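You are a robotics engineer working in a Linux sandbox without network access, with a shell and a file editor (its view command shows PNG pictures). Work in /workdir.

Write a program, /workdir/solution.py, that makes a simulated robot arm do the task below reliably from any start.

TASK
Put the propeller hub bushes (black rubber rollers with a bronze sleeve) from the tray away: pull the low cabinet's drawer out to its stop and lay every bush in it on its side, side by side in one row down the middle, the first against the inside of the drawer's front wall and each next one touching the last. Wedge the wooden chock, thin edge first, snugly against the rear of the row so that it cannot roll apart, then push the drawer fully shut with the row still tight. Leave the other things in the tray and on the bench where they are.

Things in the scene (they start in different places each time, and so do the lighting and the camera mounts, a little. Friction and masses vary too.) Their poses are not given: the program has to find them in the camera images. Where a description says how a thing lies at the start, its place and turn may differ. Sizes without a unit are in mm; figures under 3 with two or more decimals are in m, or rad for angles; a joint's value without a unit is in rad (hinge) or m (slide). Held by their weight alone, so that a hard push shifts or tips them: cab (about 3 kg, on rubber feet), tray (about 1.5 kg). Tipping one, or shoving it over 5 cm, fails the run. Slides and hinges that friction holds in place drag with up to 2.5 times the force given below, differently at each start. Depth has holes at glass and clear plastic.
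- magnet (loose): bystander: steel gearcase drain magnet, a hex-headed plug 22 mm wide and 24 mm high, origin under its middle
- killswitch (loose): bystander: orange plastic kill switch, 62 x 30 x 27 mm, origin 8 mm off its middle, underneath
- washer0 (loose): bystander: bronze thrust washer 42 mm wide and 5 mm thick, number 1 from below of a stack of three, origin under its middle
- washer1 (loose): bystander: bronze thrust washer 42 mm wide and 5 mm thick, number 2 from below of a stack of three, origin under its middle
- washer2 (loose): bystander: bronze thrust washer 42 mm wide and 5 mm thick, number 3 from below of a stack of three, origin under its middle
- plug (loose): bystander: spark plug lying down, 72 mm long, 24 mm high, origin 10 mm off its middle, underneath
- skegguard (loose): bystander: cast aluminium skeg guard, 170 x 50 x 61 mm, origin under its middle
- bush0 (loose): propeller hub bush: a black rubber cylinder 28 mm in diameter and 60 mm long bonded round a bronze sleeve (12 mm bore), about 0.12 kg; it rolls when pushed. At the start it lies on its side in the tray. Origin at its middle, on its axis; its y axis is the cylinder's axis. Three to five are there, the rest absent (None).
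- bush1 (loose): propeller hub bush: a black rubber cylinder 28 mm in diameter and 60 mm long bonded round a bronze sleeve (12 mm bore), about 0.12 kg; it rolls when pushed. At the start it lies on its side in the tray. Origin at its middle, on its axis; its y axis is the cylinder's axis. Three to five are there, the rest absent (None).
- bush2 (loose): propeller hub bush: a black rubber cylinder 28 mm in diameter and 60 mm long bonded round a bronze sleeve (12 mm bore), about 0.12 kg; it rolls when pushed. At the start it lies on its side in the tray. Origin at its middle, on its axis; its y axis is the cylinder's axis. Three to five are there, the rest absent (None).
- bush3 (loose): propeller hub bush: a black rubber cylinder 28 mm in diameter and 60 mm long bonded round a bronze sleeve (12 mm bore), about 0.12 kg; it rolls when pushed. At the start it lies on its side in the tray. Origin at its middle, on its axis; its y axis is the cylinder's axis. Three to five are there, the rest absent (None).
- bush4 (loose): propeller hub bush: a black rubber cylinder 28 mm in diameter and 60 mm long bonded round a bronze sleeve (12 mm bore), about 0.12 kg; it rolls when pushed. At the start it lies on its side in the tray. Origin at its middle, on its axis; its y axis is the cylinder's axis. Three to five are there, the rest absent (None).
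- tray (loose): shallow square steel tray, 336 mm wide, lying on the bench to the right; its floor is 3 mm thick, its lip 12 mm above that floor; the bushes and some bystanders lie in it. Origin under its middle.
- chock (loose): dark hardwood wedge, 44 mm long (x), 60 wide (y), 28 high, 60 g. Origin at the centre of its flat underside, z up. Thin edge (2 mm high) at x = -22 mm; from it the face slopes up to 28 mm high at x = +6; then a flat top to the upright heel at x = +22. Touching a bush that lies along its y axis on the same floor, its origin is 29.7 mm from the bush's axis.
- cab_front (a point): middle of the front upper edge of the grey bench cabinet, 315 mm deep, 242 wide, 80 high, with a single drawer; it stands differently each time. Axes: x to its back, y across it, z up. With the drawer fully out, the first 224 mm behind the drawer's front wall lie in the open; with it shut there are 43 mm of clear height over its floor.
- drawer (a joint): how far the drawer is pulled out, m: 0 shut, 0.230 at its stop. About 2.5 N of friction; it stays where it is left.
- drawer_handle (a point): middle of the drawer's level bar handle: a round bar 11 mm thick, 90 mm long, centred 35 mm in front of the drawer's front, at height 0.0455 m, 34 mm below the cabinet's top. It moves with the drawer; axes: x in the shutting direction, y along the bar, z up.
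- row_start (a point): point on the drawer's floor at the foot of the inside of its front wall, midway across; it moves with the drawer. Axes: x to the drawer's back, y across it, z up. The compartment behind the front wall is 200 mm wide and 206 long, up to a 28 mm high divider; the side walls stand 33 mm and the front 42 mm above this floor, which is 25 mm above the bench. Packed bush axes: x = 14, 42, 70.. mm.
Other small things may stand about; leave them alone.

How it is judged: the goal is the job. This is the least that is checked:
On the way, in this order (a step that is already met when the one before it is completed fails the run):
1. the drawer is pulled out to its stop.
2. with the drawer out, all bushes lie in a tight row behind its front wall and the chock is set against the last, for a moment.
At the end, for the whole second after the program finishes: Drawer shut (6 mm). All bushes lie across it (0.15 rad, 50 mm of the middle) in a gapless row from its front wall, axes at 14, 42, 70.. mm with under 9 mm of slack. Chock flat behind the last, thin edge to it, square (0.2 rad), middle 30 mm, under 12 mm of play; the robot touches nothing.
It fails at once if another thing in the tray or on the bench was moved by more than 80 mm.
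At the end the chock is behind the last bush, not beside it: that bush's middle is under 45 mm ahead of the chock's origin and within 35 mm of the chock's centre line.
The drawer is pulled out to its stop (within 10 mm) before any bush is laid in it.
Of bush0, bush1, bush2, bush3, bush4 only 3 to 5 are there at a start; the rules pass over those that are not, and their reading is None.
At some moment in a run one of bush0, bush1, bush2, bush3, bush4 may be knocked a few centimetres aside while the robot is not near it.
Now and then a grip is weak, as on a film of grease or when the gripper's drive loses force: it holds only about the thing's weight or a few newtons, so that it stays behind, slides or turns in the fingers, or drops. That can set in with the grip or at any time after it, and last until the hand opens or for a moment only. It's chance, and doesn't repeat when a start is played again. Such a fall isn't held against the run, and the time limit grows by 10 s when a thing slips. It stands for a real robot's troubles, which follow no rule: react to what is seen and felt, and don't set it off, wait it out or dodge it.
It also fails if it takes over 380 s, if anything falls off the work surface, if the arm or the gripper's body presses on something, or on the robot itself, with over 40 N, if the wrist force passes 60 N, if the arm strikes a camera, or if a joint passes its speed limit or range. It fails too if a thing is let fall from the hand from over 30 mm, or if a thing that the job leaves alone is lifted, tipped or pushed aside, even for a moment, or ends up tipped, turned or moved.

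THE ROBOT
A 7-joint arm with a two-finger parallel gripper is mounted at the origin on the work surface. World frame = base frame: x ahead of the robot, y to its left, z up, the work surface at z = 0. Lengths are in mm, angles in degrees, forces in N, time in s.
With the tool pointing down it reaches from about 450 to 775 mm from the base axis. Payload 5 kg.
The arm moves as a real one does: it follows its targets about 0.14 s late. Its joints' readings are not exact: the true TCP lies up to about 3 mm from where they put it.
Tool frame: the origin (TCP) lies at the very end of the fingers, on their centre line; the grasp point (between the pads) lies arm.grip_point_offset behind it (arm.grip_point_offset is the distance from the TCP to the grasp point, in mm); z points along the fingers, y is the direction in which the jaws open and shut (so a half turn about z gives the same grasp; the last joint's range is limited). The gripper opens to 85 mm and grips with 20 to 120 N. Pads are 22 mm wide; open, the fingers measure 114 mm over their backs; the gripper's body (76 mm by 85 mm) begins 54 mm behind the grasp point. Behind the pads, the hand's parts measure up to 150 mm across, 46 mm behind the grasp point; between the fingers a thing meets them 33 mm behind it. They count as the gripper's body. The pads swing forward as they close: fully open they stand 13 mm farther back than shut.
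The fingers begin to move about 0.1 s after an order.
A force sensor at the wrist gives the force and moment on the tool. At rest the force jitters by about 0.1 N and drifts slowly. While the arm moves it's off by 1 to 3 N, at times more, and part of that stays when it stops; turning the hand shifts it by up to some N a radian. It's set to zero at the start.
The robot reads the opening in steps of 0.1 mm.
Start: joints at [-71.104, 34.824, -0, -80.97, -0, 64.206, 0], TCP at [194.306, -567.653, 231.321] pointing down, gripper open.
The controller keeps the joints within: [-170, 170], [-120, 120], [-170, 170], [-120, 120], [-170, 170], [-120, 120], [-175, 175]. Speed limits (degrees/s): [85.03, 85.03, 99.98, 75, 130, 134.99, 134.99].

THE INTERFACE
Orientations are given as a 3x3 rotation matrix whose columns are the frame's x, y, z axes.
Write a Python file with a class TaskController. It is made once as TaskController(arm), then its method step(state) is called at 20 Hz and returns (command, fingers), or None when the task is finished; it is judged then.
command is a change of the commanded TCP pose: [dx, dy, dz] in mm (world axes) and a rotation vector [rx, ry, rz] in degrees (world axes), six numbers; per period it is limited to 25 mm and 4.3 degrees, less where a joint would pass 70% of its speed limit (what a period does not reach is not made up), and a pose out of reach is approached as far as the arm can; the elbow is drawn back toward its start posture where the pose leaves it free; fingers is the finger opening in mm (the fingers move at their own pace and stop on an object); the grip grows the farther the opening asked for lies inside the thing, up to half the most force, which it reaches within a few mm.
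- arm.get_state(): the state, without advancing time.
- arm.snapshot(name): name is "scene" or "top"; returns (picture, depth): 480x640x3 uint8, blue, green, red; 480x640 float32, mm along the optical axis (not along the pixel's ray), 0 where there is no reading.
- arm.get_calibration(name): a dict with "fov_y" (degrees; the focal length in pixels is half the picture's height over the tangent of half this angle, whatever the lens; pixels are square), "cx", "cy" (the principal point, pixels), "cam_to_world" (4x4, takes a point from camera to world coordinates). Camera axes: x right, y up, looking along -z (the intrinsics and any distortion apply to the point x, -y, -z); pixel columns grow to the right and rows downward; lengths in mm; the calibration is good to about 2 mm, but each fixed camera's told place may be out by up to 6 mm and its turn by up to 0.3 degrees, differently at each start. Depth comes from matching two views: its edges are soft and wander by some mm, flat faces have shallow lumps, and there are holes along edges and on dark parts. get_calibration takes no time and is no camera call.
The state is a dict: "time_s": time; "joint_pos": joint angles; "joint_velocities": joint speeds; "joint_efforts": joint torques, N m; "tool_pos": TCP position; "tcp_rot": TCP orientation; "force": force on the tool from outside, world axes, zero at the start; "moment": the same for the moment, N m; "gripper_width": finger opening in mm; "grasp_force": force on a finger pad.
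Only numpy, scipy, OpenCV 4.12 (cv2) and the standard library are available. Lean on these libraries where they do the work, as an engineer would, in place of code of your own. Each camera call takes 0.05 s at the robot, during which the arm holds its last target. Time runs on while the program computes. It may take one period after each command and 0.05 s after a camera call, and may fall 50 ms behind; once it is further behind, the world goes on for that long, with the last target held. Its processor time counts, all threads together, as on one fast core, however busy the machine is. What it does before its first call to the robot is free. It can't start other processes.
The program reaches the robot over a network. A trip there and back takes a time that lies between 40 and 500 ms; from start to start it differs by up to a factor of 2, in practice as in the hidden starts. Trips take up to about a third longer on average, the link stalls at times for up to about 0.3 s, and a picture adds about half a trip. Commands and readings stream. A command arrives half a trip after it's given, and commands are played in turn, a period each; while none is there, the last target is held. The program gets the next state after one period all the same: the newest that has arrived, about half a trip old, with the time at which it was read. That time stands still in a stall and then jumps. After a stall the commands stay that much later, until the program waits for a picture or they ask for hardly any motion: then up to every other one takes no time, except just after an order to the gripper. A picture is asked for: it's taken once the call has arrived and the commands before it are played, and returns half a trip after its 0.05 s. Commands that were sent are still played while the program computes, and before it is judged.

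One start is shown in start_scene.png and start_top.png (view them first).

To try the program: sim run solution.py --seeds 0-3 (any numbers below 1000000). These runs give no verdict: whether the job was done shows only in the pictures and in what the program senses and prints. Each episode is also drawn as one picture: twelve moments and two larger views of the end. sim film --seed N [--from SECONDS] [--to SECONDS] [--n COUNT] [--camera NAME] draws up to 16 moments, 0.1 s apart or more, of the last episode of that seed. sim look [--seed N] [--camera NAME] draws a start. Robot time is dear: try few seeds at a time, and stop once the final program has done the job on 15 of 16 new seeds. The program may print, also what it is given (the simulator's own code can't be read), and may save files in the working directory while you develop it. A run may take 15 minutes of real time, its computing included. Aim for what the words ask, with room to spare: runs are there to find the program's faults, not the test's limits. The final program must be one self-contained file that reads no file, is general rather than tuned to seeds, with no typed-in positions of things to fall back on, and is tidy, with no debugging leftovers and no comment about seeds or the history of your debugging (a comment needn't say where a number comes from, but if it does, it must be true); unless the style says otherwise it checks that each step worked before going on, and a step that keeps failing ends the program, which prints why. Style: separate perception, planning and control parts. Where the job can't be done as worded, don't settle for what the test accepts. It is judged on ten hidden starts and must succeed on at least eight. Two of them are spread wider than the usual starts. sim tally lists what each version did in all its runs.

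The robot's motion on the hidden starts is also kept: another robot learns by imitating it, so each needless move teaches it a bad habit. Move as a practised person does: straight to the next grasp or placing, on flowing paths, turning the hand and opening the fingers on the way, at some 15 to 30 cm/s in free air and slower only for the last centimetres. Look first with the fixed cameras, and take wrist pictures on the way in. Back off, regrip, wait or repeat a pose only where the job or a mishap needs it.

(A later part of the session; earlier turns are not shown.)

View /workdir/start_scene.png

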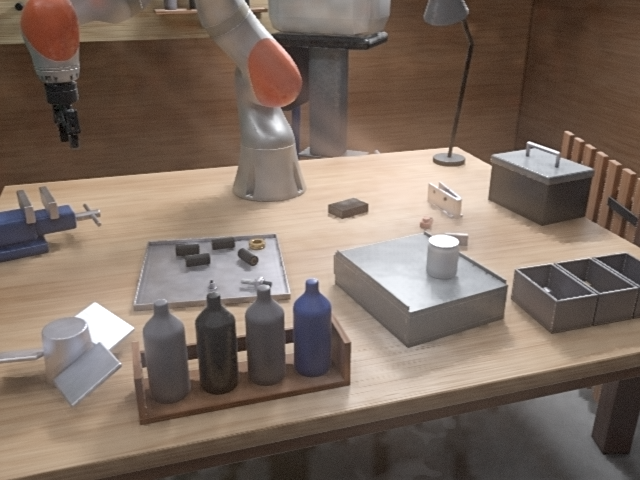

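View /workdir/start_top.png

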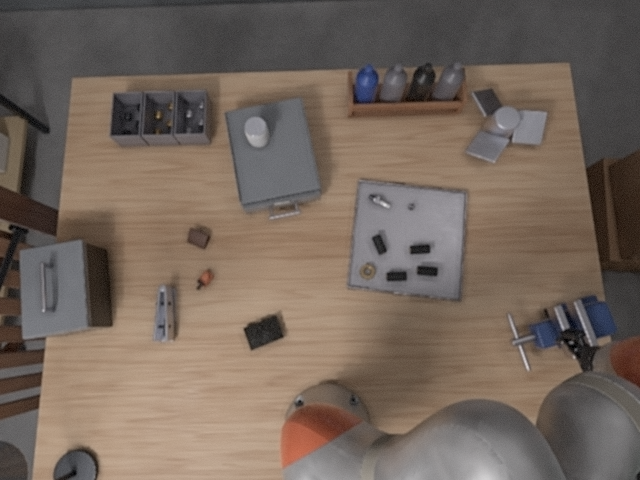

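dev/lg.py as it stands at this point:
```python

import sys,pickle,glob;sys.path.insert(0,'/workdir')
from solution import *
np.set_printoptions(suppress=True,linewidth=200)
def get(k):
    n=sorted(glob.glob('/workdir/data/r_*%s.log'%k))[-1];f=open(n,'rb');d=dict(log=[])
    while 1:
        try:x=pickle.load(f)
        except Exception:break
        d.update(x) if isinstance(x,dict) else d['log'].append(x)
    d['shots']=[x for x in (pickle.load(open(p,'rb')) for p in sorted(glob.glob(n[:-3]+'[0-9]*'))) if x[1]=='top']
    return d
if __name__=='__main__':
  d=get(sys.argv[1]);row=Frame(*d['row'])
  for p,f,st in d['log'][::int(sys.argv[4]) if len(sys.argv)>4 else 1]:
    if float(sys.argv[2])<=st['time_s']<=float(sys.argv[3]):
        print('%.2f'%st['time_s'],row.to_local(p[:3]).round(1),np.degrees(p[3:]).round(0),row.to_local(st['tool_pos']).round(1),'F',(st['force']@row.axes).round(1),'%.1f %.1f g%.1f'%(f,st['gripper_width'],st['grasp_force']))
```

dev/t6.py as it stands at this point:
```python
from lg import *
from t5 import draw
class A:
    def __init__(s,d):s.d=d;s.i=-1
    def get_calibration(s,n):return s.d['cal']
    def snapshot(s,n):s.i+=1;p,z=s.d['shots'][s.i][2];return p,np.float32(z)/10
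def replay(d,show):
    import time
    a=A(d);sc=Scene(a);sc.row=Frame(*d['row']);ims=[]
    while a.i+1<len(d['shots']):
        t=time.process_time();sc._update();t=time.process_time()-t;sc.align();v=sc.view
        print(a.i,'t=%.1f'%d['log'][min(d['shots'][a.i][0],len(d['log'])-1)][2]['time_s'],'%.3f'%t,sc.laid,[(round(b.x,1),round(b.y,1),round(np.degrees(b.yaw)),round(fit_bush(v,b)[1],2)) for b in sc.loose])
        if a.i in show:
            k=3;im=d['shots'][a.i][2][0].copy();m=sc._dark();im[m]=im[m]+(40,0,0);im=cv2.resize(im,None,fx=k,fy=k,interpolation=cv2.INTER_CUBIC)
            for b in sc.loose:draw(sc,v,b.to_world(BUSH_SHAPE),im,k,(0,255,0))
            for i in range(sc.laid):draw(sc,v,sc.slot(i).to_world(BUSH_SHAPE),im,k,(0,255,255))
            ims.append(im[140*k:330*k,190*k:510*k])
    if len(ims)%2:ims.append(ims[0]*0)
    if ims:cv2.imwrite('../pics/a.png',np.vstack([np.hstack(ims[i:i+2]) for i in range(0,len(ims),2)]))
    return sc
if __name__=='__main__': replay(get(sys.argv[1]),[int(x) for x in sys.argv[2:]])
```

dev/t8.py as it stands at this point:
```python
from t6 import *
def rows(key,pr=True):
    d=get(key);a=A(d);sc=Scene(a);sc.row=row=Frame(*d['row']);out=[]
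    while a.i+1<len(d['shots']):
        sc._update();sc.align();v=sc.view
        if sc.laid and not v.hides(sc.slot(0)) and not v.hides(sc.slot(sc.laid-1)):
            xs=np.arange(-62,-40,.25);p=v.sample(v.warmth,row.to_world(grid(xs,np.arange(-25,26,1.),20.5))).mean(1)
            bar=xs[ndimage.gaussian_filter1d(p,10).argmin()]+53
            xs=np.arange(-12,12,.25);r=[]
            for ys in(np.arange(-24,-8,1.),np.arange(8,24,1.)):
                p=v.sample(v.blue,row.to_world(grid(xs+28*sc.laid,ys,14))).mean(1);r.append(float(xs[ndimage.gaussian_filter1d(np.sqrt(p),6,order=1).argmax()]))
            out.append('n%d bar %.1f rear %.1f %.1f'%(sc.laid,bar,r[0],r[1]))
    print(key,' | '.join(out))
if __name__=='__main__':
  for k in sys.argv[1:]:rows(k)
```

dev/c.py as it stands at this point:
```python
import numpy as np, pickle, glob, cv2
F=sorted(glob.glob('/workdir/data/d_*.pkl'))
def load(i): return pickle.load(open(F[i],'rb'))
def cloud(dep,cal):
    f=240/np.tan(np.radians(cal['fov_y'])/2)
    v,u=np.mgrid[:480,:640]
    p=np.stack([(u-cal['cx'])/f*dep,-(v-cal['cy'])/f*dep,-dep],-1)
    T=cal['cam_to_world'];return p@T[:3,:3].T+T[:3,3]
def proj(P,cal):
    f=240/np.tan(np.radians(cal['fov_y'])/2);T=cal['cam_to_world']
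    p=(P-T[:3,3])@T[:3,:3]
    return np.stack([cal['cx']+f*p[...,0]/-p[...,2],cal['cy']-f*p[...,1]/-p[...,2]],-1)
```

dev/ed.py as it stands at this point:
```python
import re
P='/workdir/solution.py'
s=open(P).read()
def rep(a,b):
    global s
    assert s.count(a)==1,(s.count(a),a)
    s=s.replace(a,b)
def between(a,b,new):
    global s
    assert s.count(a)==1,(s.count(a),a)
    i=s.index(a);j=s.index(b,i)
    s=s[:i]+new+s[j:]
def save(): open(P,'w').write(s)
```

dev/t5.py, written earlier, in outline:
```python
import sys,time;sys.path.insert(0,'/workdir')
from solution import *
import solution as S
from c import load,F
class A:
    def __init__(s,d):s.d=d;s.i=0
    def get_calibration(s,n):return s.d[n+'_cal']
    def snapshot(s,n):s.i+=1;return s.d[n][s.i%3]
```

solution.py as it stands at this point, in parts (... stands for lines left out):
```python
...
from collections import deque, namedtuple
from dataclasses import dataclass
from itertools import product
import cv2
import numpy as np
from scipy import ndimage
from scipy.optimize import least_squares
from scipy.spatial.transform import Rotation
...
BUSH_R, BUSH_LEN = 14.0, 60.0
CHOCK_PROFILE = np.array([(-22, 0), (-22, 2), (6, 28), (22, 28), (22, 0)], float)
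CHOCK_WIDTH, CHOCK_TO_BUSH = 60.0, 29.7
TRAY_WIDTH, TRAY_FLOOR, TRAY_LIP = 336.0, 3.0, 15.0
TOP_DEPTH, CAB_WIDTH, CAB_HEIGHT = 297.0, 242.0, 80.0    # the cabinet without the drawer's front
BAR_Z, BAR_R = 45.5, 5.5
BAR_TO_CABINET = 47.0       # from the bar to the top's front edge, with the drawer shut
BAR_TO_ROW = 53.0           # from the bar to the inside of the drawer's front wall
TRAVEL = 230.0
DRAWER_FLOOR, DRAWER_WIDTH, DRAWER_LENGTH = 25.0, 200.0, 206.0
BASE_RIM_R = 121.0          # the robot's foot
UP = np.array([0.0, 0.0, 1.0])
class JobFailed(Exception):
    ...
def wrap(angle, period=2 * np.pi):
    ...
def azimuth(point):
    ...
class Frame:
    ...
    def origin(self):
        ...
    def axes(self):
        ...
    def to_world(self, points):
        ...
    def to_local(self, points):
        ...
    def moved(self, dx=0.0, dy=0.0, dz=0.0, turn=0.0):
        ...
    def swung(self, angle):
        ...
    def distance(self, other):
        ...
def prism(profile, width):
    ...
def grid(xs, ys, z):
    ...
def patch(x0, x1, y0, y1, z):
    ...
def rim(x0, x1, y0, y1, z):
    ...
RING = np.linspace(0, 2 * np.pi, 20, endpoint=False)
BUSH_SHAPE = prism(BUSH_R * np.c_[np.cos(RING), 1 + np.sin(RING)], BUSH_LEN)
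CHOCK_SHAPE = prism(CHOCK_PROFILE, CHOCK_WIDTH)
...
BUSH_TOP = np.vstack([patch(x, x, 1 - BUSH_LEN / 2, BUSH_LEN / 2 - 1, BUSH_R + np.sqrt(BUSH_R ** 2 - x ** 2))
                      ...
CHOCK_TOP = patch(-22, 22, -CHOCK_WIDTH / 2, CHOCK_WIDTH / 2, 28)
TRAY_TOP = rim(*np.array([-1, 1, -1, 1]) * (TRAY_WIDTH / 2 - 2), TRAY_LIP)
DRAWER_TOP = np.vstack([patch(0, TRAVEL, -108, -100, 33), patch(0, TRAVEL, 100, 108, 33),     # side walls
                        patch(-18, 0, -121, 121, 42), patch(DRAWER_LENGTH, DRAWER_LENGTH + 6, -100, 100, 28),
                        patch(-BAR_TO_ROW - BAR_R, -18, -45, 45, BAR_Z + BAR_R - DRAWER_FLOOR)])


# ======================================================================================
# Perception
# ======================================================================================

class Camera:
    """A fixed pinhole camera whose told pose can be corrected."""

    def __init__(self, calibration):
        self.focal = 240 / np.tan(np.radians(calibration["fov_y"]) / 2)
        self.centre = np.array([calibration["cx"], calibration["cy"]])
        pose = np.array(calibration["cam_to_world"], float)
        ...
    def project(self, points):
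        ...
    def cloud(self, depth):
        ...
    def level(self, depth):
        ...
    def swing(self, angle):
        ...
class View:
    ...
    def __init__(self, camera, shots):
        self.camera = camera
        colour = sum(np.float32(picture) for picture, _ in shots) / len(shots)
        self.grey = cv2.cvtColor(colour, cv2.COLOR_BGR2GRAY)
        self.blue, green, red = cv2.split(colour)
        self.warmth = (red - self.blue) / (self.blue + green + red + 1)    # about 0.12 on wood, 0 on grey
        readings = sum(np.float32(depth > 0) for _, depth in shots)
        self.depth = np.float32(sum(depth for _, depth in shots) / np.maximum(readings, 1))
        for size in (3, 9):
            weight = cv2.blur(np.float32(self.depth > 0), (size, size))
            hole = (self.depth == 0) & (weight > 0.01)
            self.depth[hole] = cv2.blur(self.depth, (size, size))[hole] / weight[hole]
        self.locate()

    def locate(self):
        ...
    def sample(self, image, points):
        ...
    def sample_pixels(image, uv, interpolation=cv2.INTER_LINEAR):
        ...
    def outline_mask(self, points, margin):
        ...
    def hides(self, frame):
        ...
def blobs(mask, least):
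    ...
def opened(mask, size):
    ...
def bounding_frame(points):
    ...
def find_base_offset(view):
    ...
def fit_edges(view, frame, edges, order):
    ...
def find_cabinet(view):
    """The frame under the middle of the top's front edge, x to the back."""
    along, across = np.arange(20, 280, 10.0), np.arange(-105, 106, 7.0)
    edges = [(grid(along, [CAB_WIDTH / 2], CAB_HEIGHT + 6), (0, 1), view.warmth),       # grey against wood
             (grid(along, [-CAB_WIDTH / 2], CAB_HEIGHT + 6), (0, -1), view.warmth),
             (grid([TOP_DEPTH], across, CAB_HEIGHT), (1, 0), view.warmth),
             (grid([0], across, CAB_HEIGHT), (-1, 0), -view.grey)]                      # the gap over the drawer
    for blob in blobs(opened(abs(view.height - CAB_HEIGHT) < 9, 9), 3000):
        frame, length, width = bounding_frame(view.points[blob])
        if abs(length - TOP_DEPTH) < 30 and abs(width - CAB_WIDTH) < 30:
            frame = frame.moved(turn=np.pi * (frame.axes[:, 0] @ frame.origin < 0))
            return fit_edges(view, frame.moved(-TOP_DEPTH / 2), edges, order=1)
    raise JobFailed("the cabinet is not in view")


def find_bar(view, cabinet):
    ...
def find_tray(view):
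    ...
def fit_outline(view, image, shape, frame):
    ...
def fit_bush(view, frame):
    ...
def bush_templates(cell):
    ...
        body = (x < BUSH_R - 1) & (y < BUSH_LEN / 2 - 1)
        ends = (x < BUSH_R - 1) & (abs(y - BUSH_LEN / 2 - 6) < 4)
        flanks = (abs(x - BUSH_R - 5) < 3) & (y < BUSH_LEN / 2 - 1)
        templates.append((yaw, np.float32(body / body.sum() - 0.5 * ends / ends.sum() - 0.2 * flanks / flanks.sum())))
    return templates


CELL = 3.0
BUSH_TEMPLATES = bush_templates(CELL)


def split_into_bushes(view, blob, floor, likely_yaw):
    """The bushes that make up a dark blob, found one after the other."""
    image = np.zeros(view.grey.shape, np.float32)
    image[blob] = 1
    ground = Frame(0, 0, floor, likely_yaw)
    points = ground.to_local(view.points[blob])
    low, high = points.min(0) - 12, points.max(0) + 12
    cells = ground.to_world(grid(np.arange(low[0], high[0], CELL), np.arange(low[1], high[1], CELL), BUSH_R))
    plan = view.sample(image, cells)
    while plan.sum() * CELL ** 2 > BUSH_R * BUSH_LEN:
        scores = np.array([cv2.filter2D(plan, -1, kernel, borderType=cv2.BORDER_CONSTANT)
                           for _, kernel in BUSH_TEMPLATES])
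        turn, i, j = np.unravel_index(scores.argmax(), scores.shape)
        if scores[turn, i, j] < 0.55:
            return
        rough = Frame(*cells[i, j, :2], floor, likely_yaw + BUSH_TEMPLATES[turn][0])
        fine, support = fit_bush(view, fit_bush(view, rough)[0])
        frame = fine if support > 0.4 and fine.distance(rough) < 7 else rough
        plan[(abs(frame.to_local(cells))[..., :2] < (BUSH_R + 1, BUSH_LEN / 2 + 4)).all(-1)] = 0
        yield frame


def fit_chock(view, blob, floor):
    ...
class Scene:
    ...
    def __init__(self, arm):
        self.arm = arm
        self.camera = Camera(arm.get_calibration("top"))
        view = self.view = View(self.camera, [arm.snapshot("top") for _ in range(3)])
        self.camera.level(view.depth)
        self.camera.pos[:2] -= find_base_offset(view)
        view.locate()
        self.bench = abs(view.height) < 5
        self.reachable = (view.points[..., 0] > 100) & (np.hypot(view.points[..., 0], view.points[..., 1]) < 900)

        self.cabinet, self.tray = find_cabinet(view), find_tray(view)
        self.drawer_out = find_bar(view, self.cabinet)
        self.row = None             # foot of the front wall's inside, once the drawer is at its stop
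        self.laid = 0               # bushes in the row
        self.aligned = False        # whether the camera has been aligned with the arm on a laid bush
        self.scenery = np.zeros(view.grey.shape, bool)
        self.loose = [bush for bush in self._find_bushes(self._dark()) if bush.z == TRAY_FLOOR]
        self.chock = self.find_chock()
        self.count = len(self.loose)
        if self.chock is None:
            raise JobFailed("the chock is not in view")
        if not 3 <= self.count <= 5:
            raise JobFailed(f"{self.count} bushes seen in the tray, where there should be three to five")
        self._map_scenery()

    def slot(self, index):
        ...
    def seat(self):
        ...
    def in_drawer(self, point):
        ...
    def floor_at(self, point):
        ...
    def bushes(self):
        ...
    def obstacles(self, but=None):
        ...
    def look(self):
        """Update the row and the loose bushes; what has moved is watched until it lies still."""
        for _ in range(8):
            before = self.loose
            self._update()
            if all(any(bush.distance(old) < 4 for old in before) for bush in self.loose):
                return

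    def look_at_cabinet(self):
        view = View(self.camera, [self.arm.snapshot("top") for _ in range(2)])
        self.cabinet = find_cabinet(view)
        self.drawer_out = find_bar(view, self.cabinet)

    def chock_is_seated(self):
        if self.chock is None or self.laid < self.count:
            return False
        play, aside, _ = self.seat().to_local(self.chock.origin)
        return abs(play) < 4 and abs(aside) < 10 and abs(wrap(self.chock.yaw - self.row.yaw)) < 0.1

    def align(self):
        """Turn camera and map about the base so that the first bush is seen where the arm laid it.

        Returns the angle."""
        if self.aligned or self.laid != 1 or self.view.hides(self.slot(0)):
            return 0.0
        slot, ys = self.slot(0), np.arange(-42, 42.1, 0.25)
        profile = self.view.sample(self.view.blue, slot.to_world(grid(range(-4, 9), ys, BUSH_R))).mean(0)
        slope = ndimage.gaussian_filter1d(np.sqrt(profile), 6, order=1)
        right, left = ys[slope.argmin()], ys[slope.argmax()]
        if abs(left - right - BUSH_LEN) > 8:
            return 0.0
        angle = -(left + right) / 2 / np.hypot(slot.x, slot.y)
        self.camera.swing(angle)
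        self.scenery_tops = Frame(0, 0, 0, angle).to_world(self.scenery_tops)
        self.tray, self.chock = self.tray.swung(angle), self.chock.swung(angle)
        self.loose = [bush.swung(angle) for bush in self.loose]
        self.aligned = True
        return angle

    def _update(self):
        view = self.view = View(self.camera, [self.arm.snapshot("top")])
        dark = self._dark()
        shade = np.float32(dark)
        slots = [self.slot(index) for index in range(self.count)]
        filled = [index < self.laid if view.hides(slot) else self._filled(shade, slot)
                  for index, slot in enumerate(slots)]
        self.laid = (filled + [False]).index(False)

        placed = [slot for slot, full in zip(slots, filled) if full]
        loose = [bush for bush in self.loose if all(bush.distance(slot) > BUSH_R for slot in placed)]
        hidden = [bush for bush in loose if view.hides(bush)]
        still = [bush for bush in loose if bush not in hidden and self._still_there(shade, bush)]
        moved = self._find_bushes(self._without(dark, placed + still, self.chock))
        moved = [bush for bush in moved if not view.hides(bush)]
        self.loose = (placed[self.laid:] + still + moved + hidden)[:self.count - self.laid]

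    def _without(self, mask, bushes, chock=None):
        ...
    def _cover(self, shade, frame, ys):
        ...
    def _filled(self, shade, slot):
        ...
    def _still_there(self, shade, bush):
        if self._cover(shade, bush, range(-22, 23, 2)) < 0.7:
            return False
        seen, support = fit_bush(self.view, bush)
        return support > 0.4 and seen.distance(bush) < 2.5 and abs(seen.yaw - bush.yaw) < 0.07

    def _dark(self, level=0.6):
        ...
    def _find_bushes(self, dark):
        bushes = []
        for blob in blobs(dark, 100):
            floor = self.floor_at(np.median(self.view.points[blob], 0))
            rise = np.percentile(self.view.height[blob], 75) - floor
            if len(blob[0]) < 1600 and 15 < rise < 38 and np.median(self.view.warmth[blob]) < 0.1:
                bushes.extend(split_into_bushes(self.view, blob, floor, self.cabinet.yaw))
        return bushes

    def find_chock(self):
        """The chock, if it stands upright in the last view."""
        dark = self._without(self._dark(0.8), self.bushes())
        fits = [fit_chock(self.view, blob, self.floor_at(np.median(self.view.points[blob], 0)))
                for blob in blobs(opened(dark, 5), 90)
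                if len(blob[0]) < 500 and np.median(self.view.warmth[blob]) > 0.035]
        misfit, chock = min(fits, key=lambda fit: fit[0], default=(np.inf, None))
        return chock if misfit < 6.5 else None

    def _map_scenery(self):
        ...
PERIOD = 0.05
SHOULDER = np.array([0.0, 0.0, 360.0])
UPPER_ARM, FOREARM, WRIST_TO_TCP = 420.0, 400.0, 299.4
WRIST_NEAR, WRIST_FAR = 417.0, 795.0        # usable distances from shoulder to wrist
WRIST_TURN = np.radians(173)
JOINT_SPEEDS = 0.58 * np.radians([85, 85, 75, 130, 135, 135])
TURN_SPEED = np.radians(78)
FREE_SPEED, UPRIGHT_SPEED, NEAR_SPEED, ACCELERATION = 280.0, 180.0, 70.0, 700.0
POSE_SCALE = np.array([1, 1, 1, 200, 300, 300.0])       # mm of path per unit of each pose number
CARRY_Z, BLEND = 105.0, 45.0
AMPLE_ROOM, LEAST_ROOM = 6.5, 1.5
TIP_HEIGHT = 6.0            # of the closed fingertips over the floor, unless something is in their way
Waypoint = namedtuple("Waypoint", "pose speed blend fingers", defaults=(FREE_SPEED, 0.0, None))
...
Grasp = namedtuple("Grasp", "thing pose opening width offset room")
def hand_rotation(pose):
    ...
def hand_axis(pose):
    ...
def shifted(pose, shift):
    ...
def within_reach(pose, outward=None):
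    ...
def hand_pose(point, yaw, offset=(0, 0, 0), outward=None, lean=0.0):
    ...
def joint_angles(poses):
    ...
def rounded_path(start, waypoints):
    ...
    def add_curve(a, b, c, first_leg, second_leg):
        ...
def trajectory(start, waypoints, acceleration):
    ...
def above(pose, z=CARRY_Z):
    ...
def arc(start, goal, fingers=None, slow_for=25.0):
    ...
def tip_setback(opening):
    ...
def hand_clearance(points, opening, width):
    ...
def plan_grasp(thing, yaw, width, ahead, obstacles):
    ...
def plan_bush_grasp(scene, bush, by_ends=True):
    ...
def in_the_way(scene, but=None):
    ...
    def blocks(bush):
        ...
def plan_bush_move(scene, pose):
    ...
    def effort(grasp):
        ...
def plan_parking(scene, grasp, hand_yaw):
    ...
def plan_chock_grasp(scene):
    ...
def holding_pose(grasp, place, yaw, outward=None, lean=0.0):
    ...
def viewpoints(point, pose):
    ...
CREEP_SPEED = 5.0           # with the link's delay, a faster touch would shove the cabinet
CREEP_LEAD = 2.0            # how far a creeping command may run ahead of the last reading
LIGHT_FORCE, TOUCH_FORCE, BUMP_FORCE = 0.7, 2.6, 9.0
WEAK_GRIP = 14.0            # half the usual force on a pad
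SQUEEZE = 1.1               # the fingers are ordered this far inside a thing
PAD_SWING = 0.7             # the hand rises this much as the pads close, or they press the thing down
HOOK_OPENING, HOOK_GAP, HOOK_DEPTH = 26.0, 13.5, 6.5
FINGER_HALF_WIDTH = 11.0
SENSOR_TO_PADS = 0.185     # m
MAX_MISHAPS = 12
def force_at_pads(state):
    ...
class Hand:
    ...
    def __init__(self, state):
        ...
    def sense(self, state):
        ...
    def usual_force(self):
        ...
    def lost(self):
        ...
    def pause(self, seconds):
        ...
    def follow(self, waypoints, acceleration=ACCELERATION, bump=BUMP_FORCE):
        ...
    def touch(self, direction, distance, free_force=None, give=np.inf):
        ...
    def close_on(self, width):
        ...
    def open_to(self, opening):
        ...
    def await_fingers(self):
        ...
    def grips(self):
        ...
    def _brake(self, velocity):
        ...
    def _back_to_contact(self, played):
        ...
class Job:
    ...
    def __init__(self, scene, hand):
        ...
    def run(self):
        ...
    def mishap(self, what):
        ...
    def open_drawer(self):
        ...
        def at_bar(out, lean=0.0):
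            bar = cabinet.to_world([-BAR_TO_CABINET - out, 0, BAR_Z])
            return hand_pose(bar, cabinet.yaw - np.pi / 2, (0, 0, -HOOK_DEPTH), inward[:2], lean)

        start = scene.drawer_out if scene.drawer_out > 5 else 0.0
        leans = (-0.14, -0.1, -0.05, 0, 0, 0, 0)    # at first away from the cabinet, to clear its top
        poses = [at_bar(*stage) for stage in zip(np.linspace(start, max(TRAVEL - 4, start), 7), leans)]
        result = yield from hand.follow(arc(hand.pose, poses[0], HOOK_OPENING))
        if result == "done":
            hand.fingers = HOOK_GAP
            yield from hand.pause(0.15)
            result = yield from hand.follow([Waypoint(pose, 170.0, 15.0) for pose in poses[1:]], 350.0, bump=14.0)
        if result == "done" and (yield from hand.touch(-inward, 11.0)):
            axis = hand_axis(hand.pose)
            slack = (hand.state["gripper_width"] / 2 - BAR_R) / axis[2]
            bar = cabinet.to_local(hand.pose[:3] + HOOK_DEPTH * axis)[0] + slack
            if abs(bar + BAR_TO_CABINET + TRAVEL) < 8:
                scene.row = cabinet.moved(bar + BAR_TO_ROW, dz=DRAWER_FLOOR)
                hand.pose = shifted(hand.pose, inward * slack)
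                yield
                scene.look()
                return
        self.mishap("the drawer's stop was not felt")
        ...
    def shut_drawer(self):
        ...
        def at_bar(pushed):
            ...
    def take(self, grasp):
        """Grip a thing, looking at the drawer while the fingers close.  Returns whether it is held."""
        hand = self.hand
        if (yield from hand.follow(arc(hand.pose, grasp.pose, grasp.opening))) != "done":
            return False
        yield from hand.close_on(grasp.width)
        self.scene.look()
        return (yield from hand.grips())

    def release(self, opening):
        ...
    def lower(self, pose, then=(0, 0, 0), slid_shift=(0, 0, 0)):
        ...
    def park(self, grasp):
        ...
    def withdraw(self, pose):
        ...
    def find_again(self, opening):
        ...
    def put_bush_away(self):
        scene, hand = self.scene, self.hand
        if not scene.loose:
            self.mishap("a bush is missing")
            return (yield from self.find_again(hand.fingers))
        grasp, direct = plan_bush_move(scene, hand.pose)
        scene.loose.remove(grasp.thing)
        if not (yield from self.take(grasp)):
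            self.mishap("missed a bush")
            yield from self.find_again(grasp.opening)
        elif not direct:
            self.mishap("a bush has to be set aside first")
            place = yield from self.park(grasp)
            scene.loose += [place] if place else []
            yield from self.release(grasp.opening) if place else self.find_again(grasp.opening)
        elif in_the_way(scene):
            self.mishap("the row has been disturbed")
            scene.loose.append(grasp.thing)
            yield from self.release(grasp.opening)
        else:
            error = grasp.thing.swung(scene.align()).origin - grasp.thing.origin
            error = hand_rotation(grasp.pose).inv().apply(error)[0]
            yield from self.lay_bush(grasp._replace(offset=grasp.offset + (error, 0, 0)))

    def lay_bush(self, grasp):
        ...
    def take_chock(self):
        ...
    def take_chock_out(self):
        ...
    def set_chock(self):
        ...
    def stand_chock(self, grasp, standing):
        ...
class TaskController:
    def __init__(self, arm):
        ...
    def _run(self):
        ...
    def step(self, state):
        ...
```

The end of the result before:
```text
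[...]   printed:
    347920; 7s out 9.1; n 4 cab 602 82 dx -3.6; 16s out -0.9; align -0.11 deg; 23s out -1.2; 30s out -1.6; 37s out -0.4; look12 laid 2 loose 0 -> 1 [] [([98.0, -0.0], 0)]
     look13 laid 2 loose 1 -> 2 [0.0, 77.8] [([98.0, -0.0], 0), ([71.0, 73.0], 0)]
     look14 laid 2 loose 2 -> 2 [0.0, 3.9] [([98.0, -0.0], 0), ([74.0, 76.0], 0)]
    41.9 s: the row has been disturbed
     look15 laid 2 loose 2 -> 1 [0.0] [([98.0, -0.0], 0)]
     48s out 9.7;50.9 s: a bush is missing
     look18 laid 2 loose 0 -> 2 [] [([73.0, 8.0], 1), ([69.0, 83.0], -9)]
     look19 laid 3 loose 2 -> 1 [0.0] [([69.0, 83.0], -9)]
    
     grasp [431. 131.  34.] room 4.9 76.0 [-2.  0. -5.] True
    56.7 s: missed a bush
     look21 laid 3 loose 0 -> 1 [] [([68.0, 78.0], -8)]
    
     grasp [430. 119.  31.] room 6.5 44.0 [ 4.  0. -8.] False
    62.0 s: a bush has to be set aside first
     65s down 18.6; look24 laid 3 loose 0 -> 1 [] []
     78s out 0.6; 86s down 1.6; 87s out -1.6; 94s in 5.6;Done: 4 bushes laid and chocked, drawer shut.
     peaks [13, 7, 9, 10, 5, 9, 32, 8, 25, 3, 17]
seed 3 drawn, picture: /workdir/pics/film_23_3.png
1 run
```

```bash
cd /workdir/dev; python3 lg.py 347920 4.3 9.8 3; python3 t6.py 347920 6 12 14 18 21 24 | sed 's/np.float64//g' | tail -18; python3 t8.py 347920
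```

View /workdir/pics/a.png

```text
4.41 [181.5   0.   14.1] [-78.  -8.  -2.] [179.8  -0.   26. ] F [ 0.3  0.1 -0.2] 13.5 26.1 g0.0
4.56 [179.9   0.   14.1] [-78.  -8.  -2.] [181.    0.   17.2] F [ 0.   0.2 -1. ] 13.5 26.1 g0.0
4.71 [171.4   0.   14.1] [-78.  -7.  -2.] [180.6   0.   14.3] F [-12.8   0.    8.4] 13.5 13.9 g5.4
4.86 [155.5   0.   14. ] [-78.  -6.  -1.] [179.4   0.   14. ] F [ 0.6  0.3 -0.3] 13.5 13.5 g0.0
5.01 [132.7   0.   14. ] [-78.  -5.  -1.] [172.6   0.   14.2] F [ 7.4 -0.  -4.1] 13.5 13.5 g3.0
5.16 [107.6   0.   14. ] [-78.  -3.  -1.] [158.   -0.   14.2] F [ 7.6 -0.9 -2.6] 13.5 13.5 g3.1
5.31 [82.4  0.  14. ] [-78.  -1.  -0.] [136.7  -0.   14.2] F [ 7.5 -0.3 -1.2] 13.5 13.5 g3.2
5.46 [57.3 -0.  14. ] [-78.   0.   0.] [112.3   0.   14.2] F [6.6 1.6 2.2] 13.5 13.5 g3.3
5.61 [32.4  0.  14. ] [-78.   1.   0.] [87.4  0.  14.2] F [7.1 1.7 5.2] 13.5 13.5 g3.3
5.76 [11.1  0.  14. ] [-78.   5.   1.] [62.4  0.  14.2] F [6.9 2.4 6.1] 13.5 13.5 g3.2
5.91 [-10.9   0.   14.1] [-78.   9.   2.] [37.5  0.  14.2] F [4.1 2.8 5.1] 13.5 13.5 g3.1
6.06 [-28.    0.   14.2] [-78.  12.   3.] [15.2  0.  14.1] F [5.3 0.3 5.2] 13.5 13.5 g3.0
6.21 [-39.7  -0.   14.2] [-78.  14.   3.] [-6.3 -0.  14. ] F [ 5.4 -0.1  4.4] 13.5 13.5 g2.8
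6.36 [-46.    0.   14.2] [-78.  15.   3.] [-24.   -0.   14.1] F [6.2 1.6 2.4] 13.5 13.5 g2.6
6.51 [-47.2  -0.   14.2] [-78.  15.   3.] [-36.6   0.   14.2] F [5.2 0.2 2.7] 13.5 13.5 g2.5
6.66 [-47.2  -0.   14.2] [-78.  15.   3.] [-43.7  -0.   14.2] F [5.8 1.5 2.1] 13.5 13.5 g2.4
6.81 [-47.7  -0.   14.2] [-78.  16.   3.] [-46.1  -0.   14.3] F [5.8 0.8 2.5] 13.5 13.5 g2.4
6.96 [-48.4  -0.   14.2] [-78.  16.   3.] [-46.5   0.   14.3] F [5.9 0.9 2.4] 13.5 13.5 g2.5
7.11 [-49.2  -0.   14.2] [-78.  16.   3.] [-47.    0.   14.3] F [6.  0.8 2.3] 13.5 13.5 g2.4
7.26 [-49.7  -0.   14.2] [-78.  16.   3.] [-47.7   0.   14.3] F [5.9 0.9 2.2] 13.5 13.5 g2.4
7.32 [-50.2  -0.   14.2] [-78.  16.   3.] [-47.9   0.   14.3] F [5.8 0.9 2. ] 13.5 13.5 g2.5
7.56 [-50.9  -0.   14.2] [-78.  16.   3.] [-48.7   0.   14.3] F [5.9 0.9 2.1] 13.5 13.5 g2.5
7.71 [-51.4  -0.   14.2] [-78.  16.   3.] [-49.3   0.   14.3] F [5.9 0.8 2.1] 13.5 13.5 g2.5
7.85 [-52.2  -0.   14.2] [-78.  16.   3.] [-49.9  -0.   14.3] F [5.6 0.1 1.9] 13.5 13.5 g2.4
8.01 [-52.7  -0.   14.2] [-78.  17.   3.] [-50.5  -0.   14.3] F [5.8 0.3 2.2] 13.5 13.5 g2.4
8.16 [-53.4  -0.   14.2] [-78.  17.   3.] [-51.2  -0.   14.3] F [5.7 0.4 2.1] 13.5 13.5 g2.4
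8.31 [-53.9  -0.   14.2] [-78.  17.   3.] [-51.8  -0.   14.3] F [5.7 0.5 2.1] 13.5 13.5 g2.4
8.46 [-54.7  -0.   14.2] [-78.  17.   3.] [-52.5   0.   14.3] F [5.7 0.8 2.1] 13.5 13.5 g2.4
8.61 [-55.2  -0.   14.2] [-78.  17.   4.] [-53.   -0.   14.3] F [5.9 0.7 1.8] 13.5 13.5 g2.4
8.76 [-55.9  -0.   14.2] [-78.  17.   4.] [-53.7   0.   14.3] F [5.8 1.  1.9] 13.5 13.5 g2.4
8.91 [-56.4  -0.   14.2] [-78.  17.   4.] [-54.3   0.   14.3] F [5.8 0.8 1.7] 13.5 13.5 g2.5
9.06 [-57.2  -0.   14.2] [-78.  17.   4.] [-55.   -0.   14.3] F [5.8 0.7 1.7] 13.5 13.5 g2.4
9.21 [-57.7  -0.   14.2] [-78.  17.   4.] [-55.5  -0.   14.3] F [5.8 0.7 1.9] 13.5 13.5 g2.5
9.36 [-58.4  -0.   14.2] [-78.  18.   4.] [-56.2  -0.   14.3] F [6.7 0.7 2.1] 13.5 13.5 g2.9
9.51 [-54.7  -0.   15.1] [-78.  18.   4.] [-56.4  -0.   14.3] F [10.7  1.3  2.8] 13.5 13.5 g4.6
12 t=41.0 0.022 2 [((475.8), (53.8), 12, (0.53))]
13 t=41.0 0.060 2 [((475.8), (53.8), 12, (0.58)), ((434.2), (119.5), 13, (0.55))]
14 t=41.0 0.064 2 [((475.8), (53.8), 12, (0.67)), ((436.0), (122.8), 12, (0.38))]
15 t=42.0 0.030 2 [((475.8), (53.8), 12, (0.55))]
16 t=45.5 0.022 2 [((475.8), (53.8), 12, (0.23))]
17 t=50.9 0.023 2 [((475.8), (53.8), 12, (0.17))]
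18 t=53.4 0.166 2 [((450.3), (56.2), 14, (0.82)), ((429.6), (128.3), 3, (0.7))]
19 t=53.4 0.029 3 [((429.6), (128.3), 3, (0.68))]
20 t=56.3 0.022 3 [((429.6), (128.3), 3, (0.32))]
21 t=58.8 0.064 3 [((430.1), (123.0), 5, (0.67))]
22 t=58.8 0.030 3 [((430.1), (123.0), 5, (0.68))]
23 t=61.7 0.021 3 [((430.1), (123.0), 5, (0.08))]
24 t=71.8 0.062 3 [((480.6), (-215.5), -23, (0.56))]
25 t=71.8 0.029 3 [((480.6), (-215.5), -23, (0.44))]
26 t=74.8 0.023 3 [((480.6), (-215.5), -23, (0.08))]
27 t=78.6 0.021 3 []
28 t=82.1 0.023 4 []
29 t=97.2 0.021 4 []
347920 n1 bar 0.2 rear 1.2 0.8 | n2 bar 0.2 rear 1.0 1.5 | n2 bar 0.0 rear 0.8 1.0 | n2 bar 0.0 rear 0.2 -0.2 | n2 bar 0.0 rear 0.8 1.0 | n2 bar 0.0 rear 1.0 1.2 | n2 bar 0.0 rear -4.5 9.2 | n3 bar 0.0 rear 2.8 2.2 | n3 bar 1.0 rear 3.8 3.0 | n3 bar 1.0 rear 3.8 2.8 | n4 bar 0.5 rear 2.0 1.8
```

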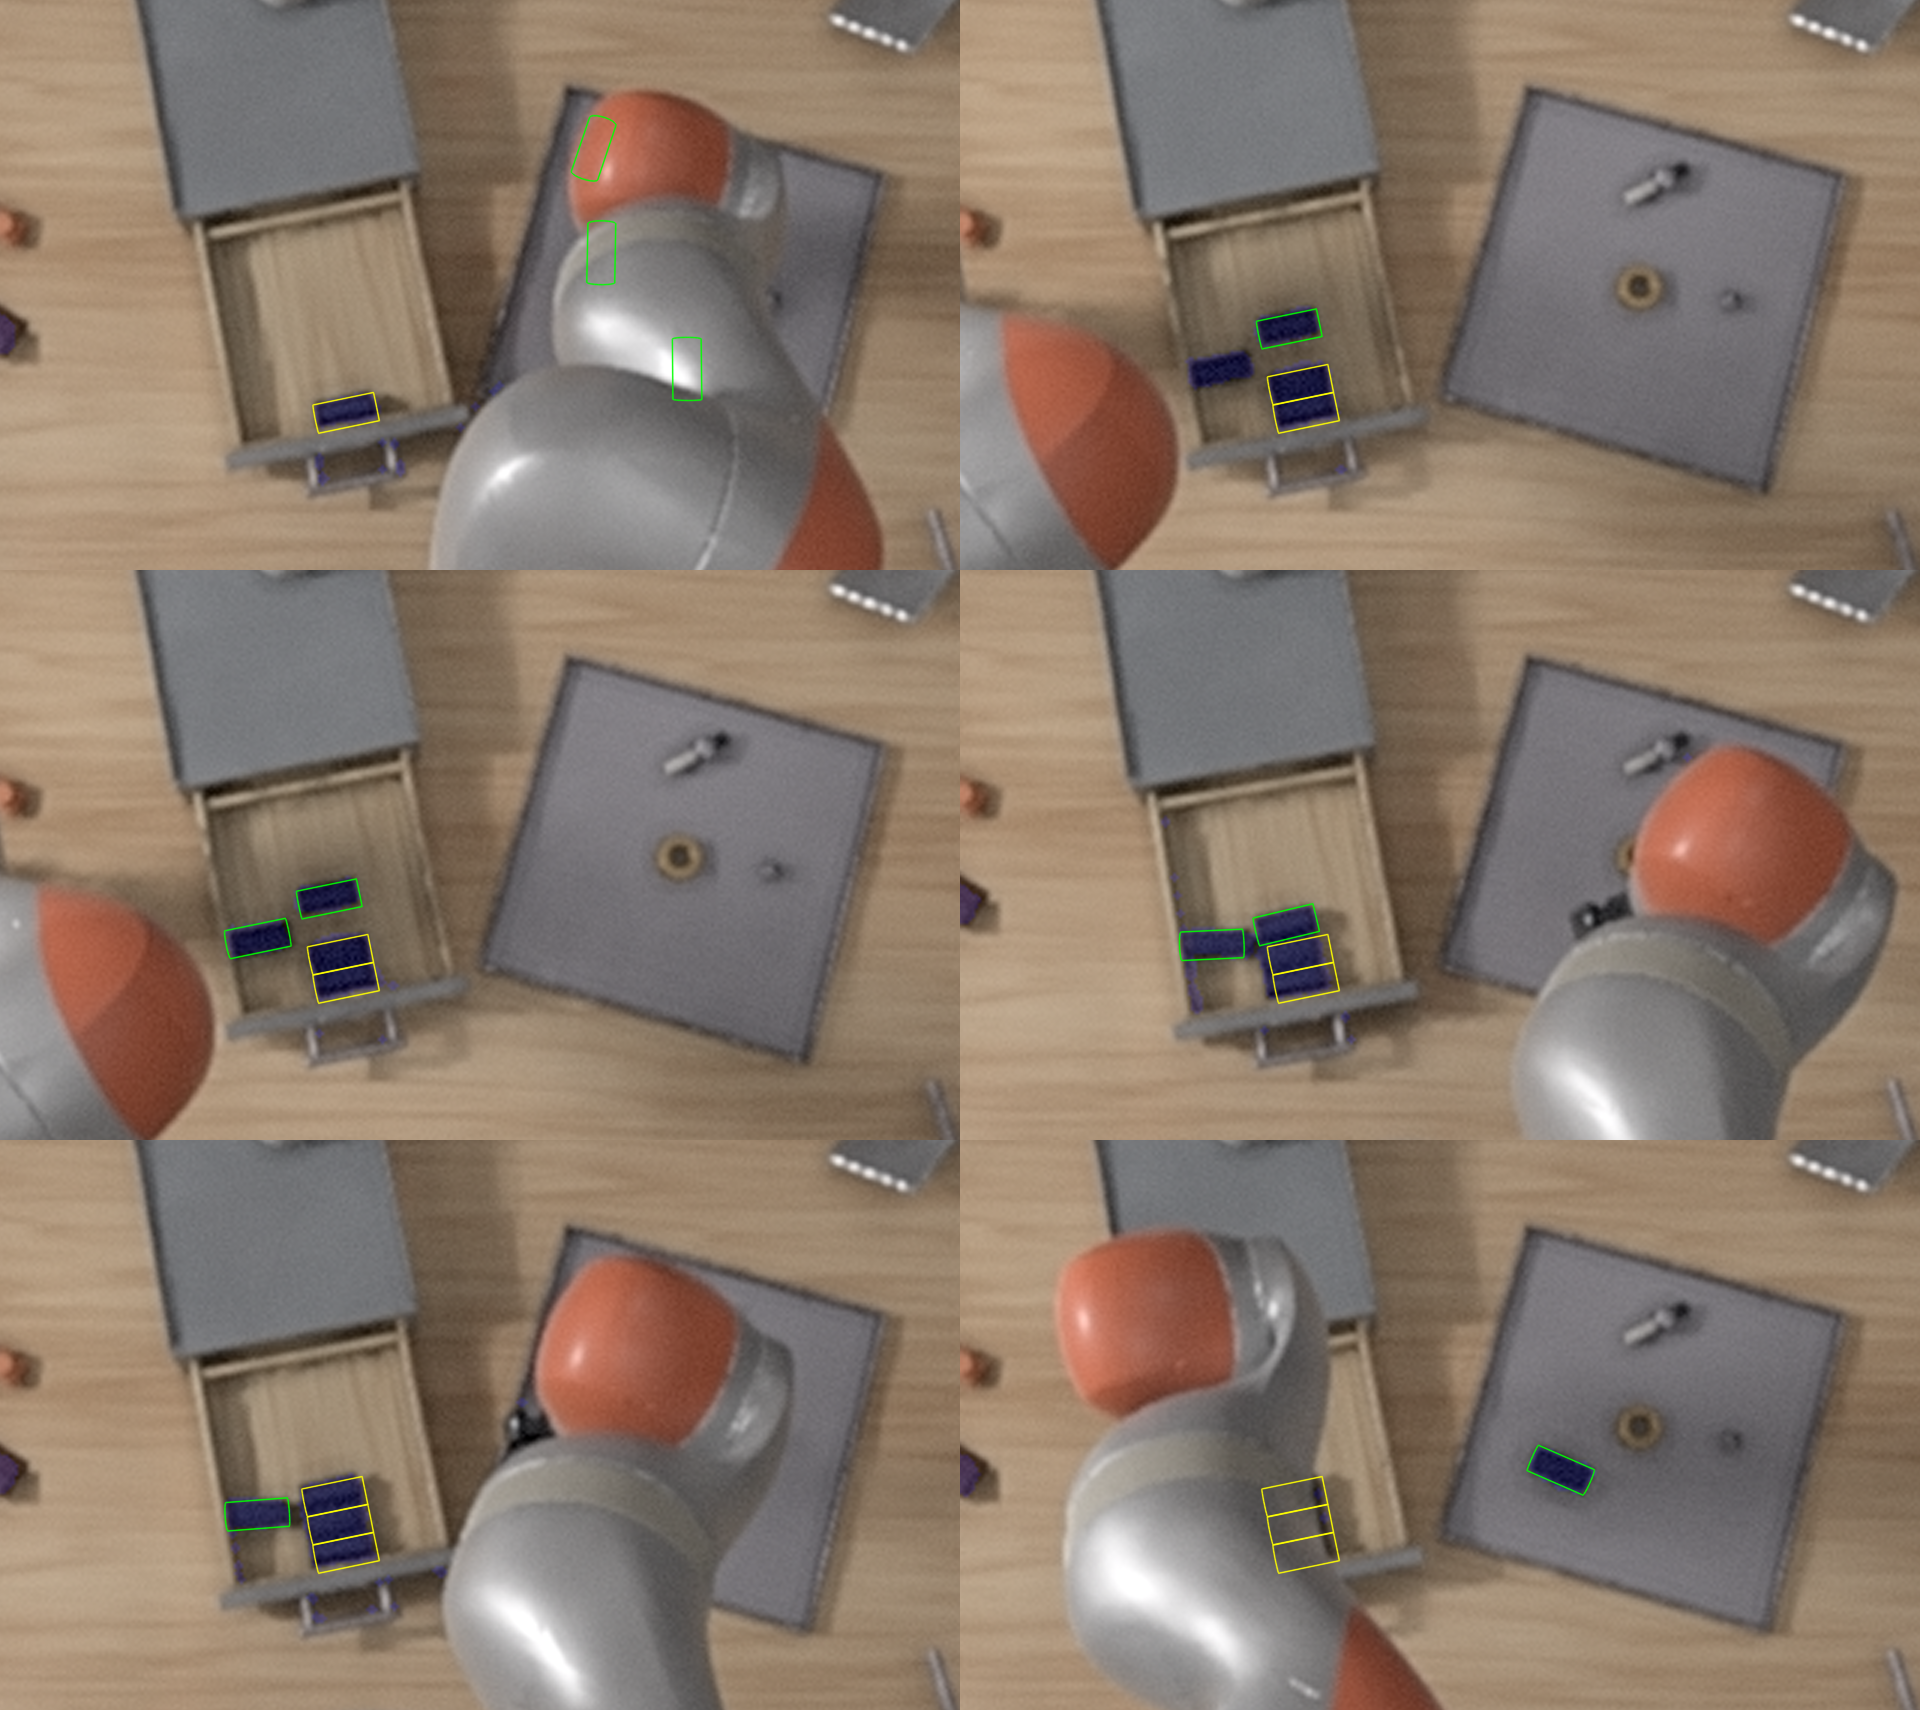

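```bash
cd /workdir/dev; cat > t10.py <<'E'
from t6 import *
from c import load
for i in (0,1,3,8):
    d=load(i);cam=Camera(d['top_cal']);v=View(cam,d['top']);cam.level(v.depth);v.locate()
    ys=np.arange(-780,781,60.);xs=np.arange(1050,1200,.5)
    P=v.sample(v.warmth,grid(xs,np.arange(-800,800,1.),0));g=ndimage.gaussian_filter(P,(5,8),order=(1,0))
    print(i,xs[g.argmin(0)][(ys+800).astype(int)])
d=get('347920');a=A(d);sc=Scene(a);sc.row=Frame(*d['row']);sc.laid=2;sc.loose=[]
for k in(12,13,14,15):
    a.i=k-1;sc._update();v=sc.view;dk=sc._without(sc._dark(),[sc.slot(i) for i in (0,1,3)])
    for b in blobs(dk,60):
        print(k,np.median(v.points[b],0).round(),len(b[0]),np.median(v.warmth[b]).round(3),np.percentile(v.height[b],75).round(),[(sc.row.to_local(f.origin).round(),v.hides(f)) for f in split_into_bushes(v,b,25,sc.row.yaw)])
E
python3 t10.py
```

```text
0 [1121.5 1121.5 1120.5 1120.  1119.5 1115.  1122.5 1058.5 1059.5 1054.5 1054.5 1125.5 1125.5 1124.5 1125.  1126.5 1127.  1127.  1126.  1127.  1127.5 1127.  1128.5 1129.  1129.  1129.  1129.5]
1 [1121.5 1122.  1121.  1121.5 1121.5 1106.  1055.  1106.5 1122.  1055.  1055.  1121.5 1121.  1120.5 1121.  1121.  1121.  1121.5 1121.  1121.5 1120.5 1121.  1121.  1121.  1120.5 1121.  1121.5]
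3 [1124.  1124.  1125.  1125.  1124.5 1123.  1124.5 1055.5 1062.5 1055.5 1054.5 1126.  1125.5 1126.5 1127.  1127.  1127.  1127.5 1127.5 1127.5 1127.5 1128.  1129.  1129.5 1129.5 1129.5 1130. ]
8 [1124.5 1124.5 1125.  1125.5 1126.  1125.5 1055.  1111.5 1064.5 1054.5 1058.  1128.  1126.  1127.  1127.  1127.  1128.5 1128.5 1128.  1128.5 1129.5 1129.  1129.5 1130.  1130.  1131.  1132. ]
12 [435. 123.  47.] 202 0.106 50.0 [(array([72., 73.,  0.]), np.False_)]
13 [435. 124.  48.] 194 0.097 50.0 [(array([71., 74.,  0.]), np.False_)]
14 [435. 124.  46.] 201 0.1 50.0 [(array([74., 77.,  0.]), np.False_)]
15 [435. 121.  47.] 205 0.102 50.0 [(array([72., 74.,  0.]), np.False_)]
```

```bash
cd /workdir/dev; python3 - <<'E'
from ed import *
rep("""        self.blue, green, red = cv2.split(colour)
        self.warmth = (red - self.blue) / (self.blue + green + red + 1) ""","""        self.blue, green, red = cv2.split(colour)
        self.redness = red - self.blue
        self.warmth = self.redness / (self.blue + green + red + 1) """)
rep("np.median(self.view.warmth[blob]) < 0.1:","np.median(self.view.redness[blob]) < 16:")
rep("np.median(self.view.warmth[blob]) > 0.035]","np.median(self.view.redness[blob]) > 6]")
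save()
E
cat > t11.py <<'E'
from t6 import *
from c import load
import t5
D=[];
for i in range(12):
    d=load(i);sc=Scene(t5.A(d));v=sc.view
    m=v.outline_mask(sc.chock.to_world(CHOCK_SHAPE),0);print(np.median(v.redness[m]).round(),end=' ')
    for s in d['top']:
        v=View(sc.camera,[s])
        for b in sc.loose:
            f,q=fit_bush(v,b);D.append([*b.to_local(f.origin)[:2],np.degrees(f.yaw-b.yaw),q])
            r=np.random.randn(3)*[1.5,1.5,.06];f,q=fit_bush(v,fit_bush(v,b.moved(r[0],r[1],0,r[2]))[0]);D[-1]+=[*b.to_local(f.origin)[:2],np.degrees(f.yaw-b.yaw),q]
D=np.array(D);print();print(D.std(0).round(2),abs(D).max(0).round(2),D.min(0).round(2))
d=get('347920');a=A(d);sc=Scene(a);sc.row=Frame(*d['row']);a.i=12;sc._update();v=sc.view
print([np.median(v.redness[b]) for b in blobs(sc._dark(),100)])
E
python3 t11.py
```

```text
25.0 26.0 29.0 28.0 29.0 30.0 36.0 32.0 29.0 30.0 35.0 30.0 
[0.18 0.53 0.72 0.11 0.17 0.53 0.73 0.11] [0.53 2.31 2.45 0.89 0.46 2.24 2.62 0.87] [-0.43 -2.31 -2.45  0.25 -0.46 -2.24 -2.15  0.23]
[np.float32(8.0), np.float32(7.5), np.float32(6.0)]
```

```bash
cd /workdir/dev; python3 - <<'E'
from ed import *
rep("np.median(self.view.redness[blob]) < 16:","np.median(self.view.redness[blob]) < BROWN:")
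rep("np.median(self.view.redness[blob]) > 6]","np.median(self.view.redness[blob]) > BROWN]")
rep("CELL = 3.0\n","CELL = 3.0\n")
rep("class Camera:","BROWN = 15.0                # red less blue: the chock lies above this, the bushes below\n\n\nclass Camera:")
rep("fine if support > 0.4 and","fine if support > 0.2 and")
rep("return support > 0.4 and seen.distance(bush) < 2.5 and","return support > 0.2 and seen.distance(bush) < 3 and")
rep('''            return fit_edges(view, frame.moved(-TOP_DEPTH / 2), edges, order=1)
    raise JobFailed("the cabinet is not in view")
''','''            return fit_edges(view, frame.moved(-TOP_DEPTH / 2), edges, order=1)
    return None
''')
rep("""        self.cabinet, self.tray = find_cabinet(view), find_tray(view)
        self.drawer_out = find_bar(view, self.cabinet)
""","""        self.tray = find_tray(view)
        self._locate_cabinet(view)
""")
between("    def look_at_cabinet","    def chock_is_seated",'''    def look_at_cabinet(self):
        self._locate_cabinet(View(self.camera, [self.arm.snapshot("top") for _ in range(2)]))

    def follow_cabinet(self):
        """Take the row along if the last view shows that the cabinet has been shoved."""
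        cabinet = find_cabinet(self.view)
        if cabinet is not None:
            row = cabinet.moved(*self.cabinet.to_local(self.row.origin))
            if row.distance(self.row) > 5:
                self.cabinet, self.row = cabinet, row
                self.look()

''')
rep("    def _update(self):",'''    def _locate_cabinet(self, view):
        self.cabinet = find_cabinet(view)
        if self.cabinet is None:
            raise JobFailed("the cabinet is not in view")
        self.drawer_out = find_bar(view, self.cabinet)

    def _update(self):''')
rep("self.tray, self.chock = self.tray.swung(angle), self.chock.swung(angle)","self.cabinet, self.tray, self.chock = (f.swung(angle) for f in (self.cabinet, self.tray, self.chock))")
rep("""            scene.look()
            scene.chock = scene.chock or""","""            scene.look()
            scene.follow_cabinet()
            scene.chock = scene.chock or""")
rep("""        if not scene.loose:
            self.mishap("a bush is missing")
            return (yield from self.find_again(hand.fingers))
""","""        if scene.laid + len(scene.loose) < scene.count:
            self.mishap("a bush is missing")
            yield from self.find_again(hand.fingers)
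            if not scene.loose:
                return
""")
rep('''        if (yield from hand.follow(arc(hand.pose, grasp.pose, grasp.opening))) != "done":
            return False
''','''        hover = above(grasp.pose, grasp.thing.z + 2 * BUSH_R - 2) if grasp.tight else grasp.pose
        if (yield from hand.follow(arc(hand.pose, hover, grasp.opening))) != "done":
            return False
        if grasp.tight and (yield from hand.touch(-hand_axis(hover), np.linalg.norm((hover - grasp.pose)[:3]))):
            hand.pose = shifted(hand.pose, 2 * UP)
            hand.slid = True
''')
save()
E
grep -n "slid" ../solution.py
```

```text
879:        self.slid = False           # the grip has been weak, so the held thing may have shifted
886:        self.slid = self.holding and (self.slid or state["grasp_force"] < WEAK_GRIP)
901:        """Play a path.  Returns "done", or stops early with "bumped", "lost" or "slid"."""
902:        played, slid_before = [self.pose], self.slid
908:            if self.lost() or self.slid and not slid_before:
910:                return "lost" if self.lost() else "slid"
1010:        """Hook the bar loosely, so that it can slide in the fingers, and pull until the stop is felt."""
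1069:            hand.slid = True
1079:    def lower(self, pose, then=(0, 0, 0), slid_shift=(0, 0, 0)):
1083:        `slid_shift` away, feeling for the floor.  Returns "done", "bumped" or "lost"."""
1086:        result = "slid"
1087:        if not hand.slid:
1090:        if result == "slid":
1091:            hover = shifted(pose, slid_shift + 18 * UP)
1109:        return place if result == "done" and not hand.slid else None
1204:        """Stand the chock on the floor behind the row and slide it in until the row resists."""
1216:        result = yield from self.lower(shifted(standing, 2.5 * UP), slid_shift=6 * inward)
1221:        free_force, doubt = hand.usual_force(), 11.0 if hand.slid else 4.5
1238:        felt = not hand.slid and (yield from hand.touch(-UP, hand.pose[2] - standing[2] + 3.5))
1241:        if felt and not hand.slid and hand.pose[2] < standing[2] + 5:
```

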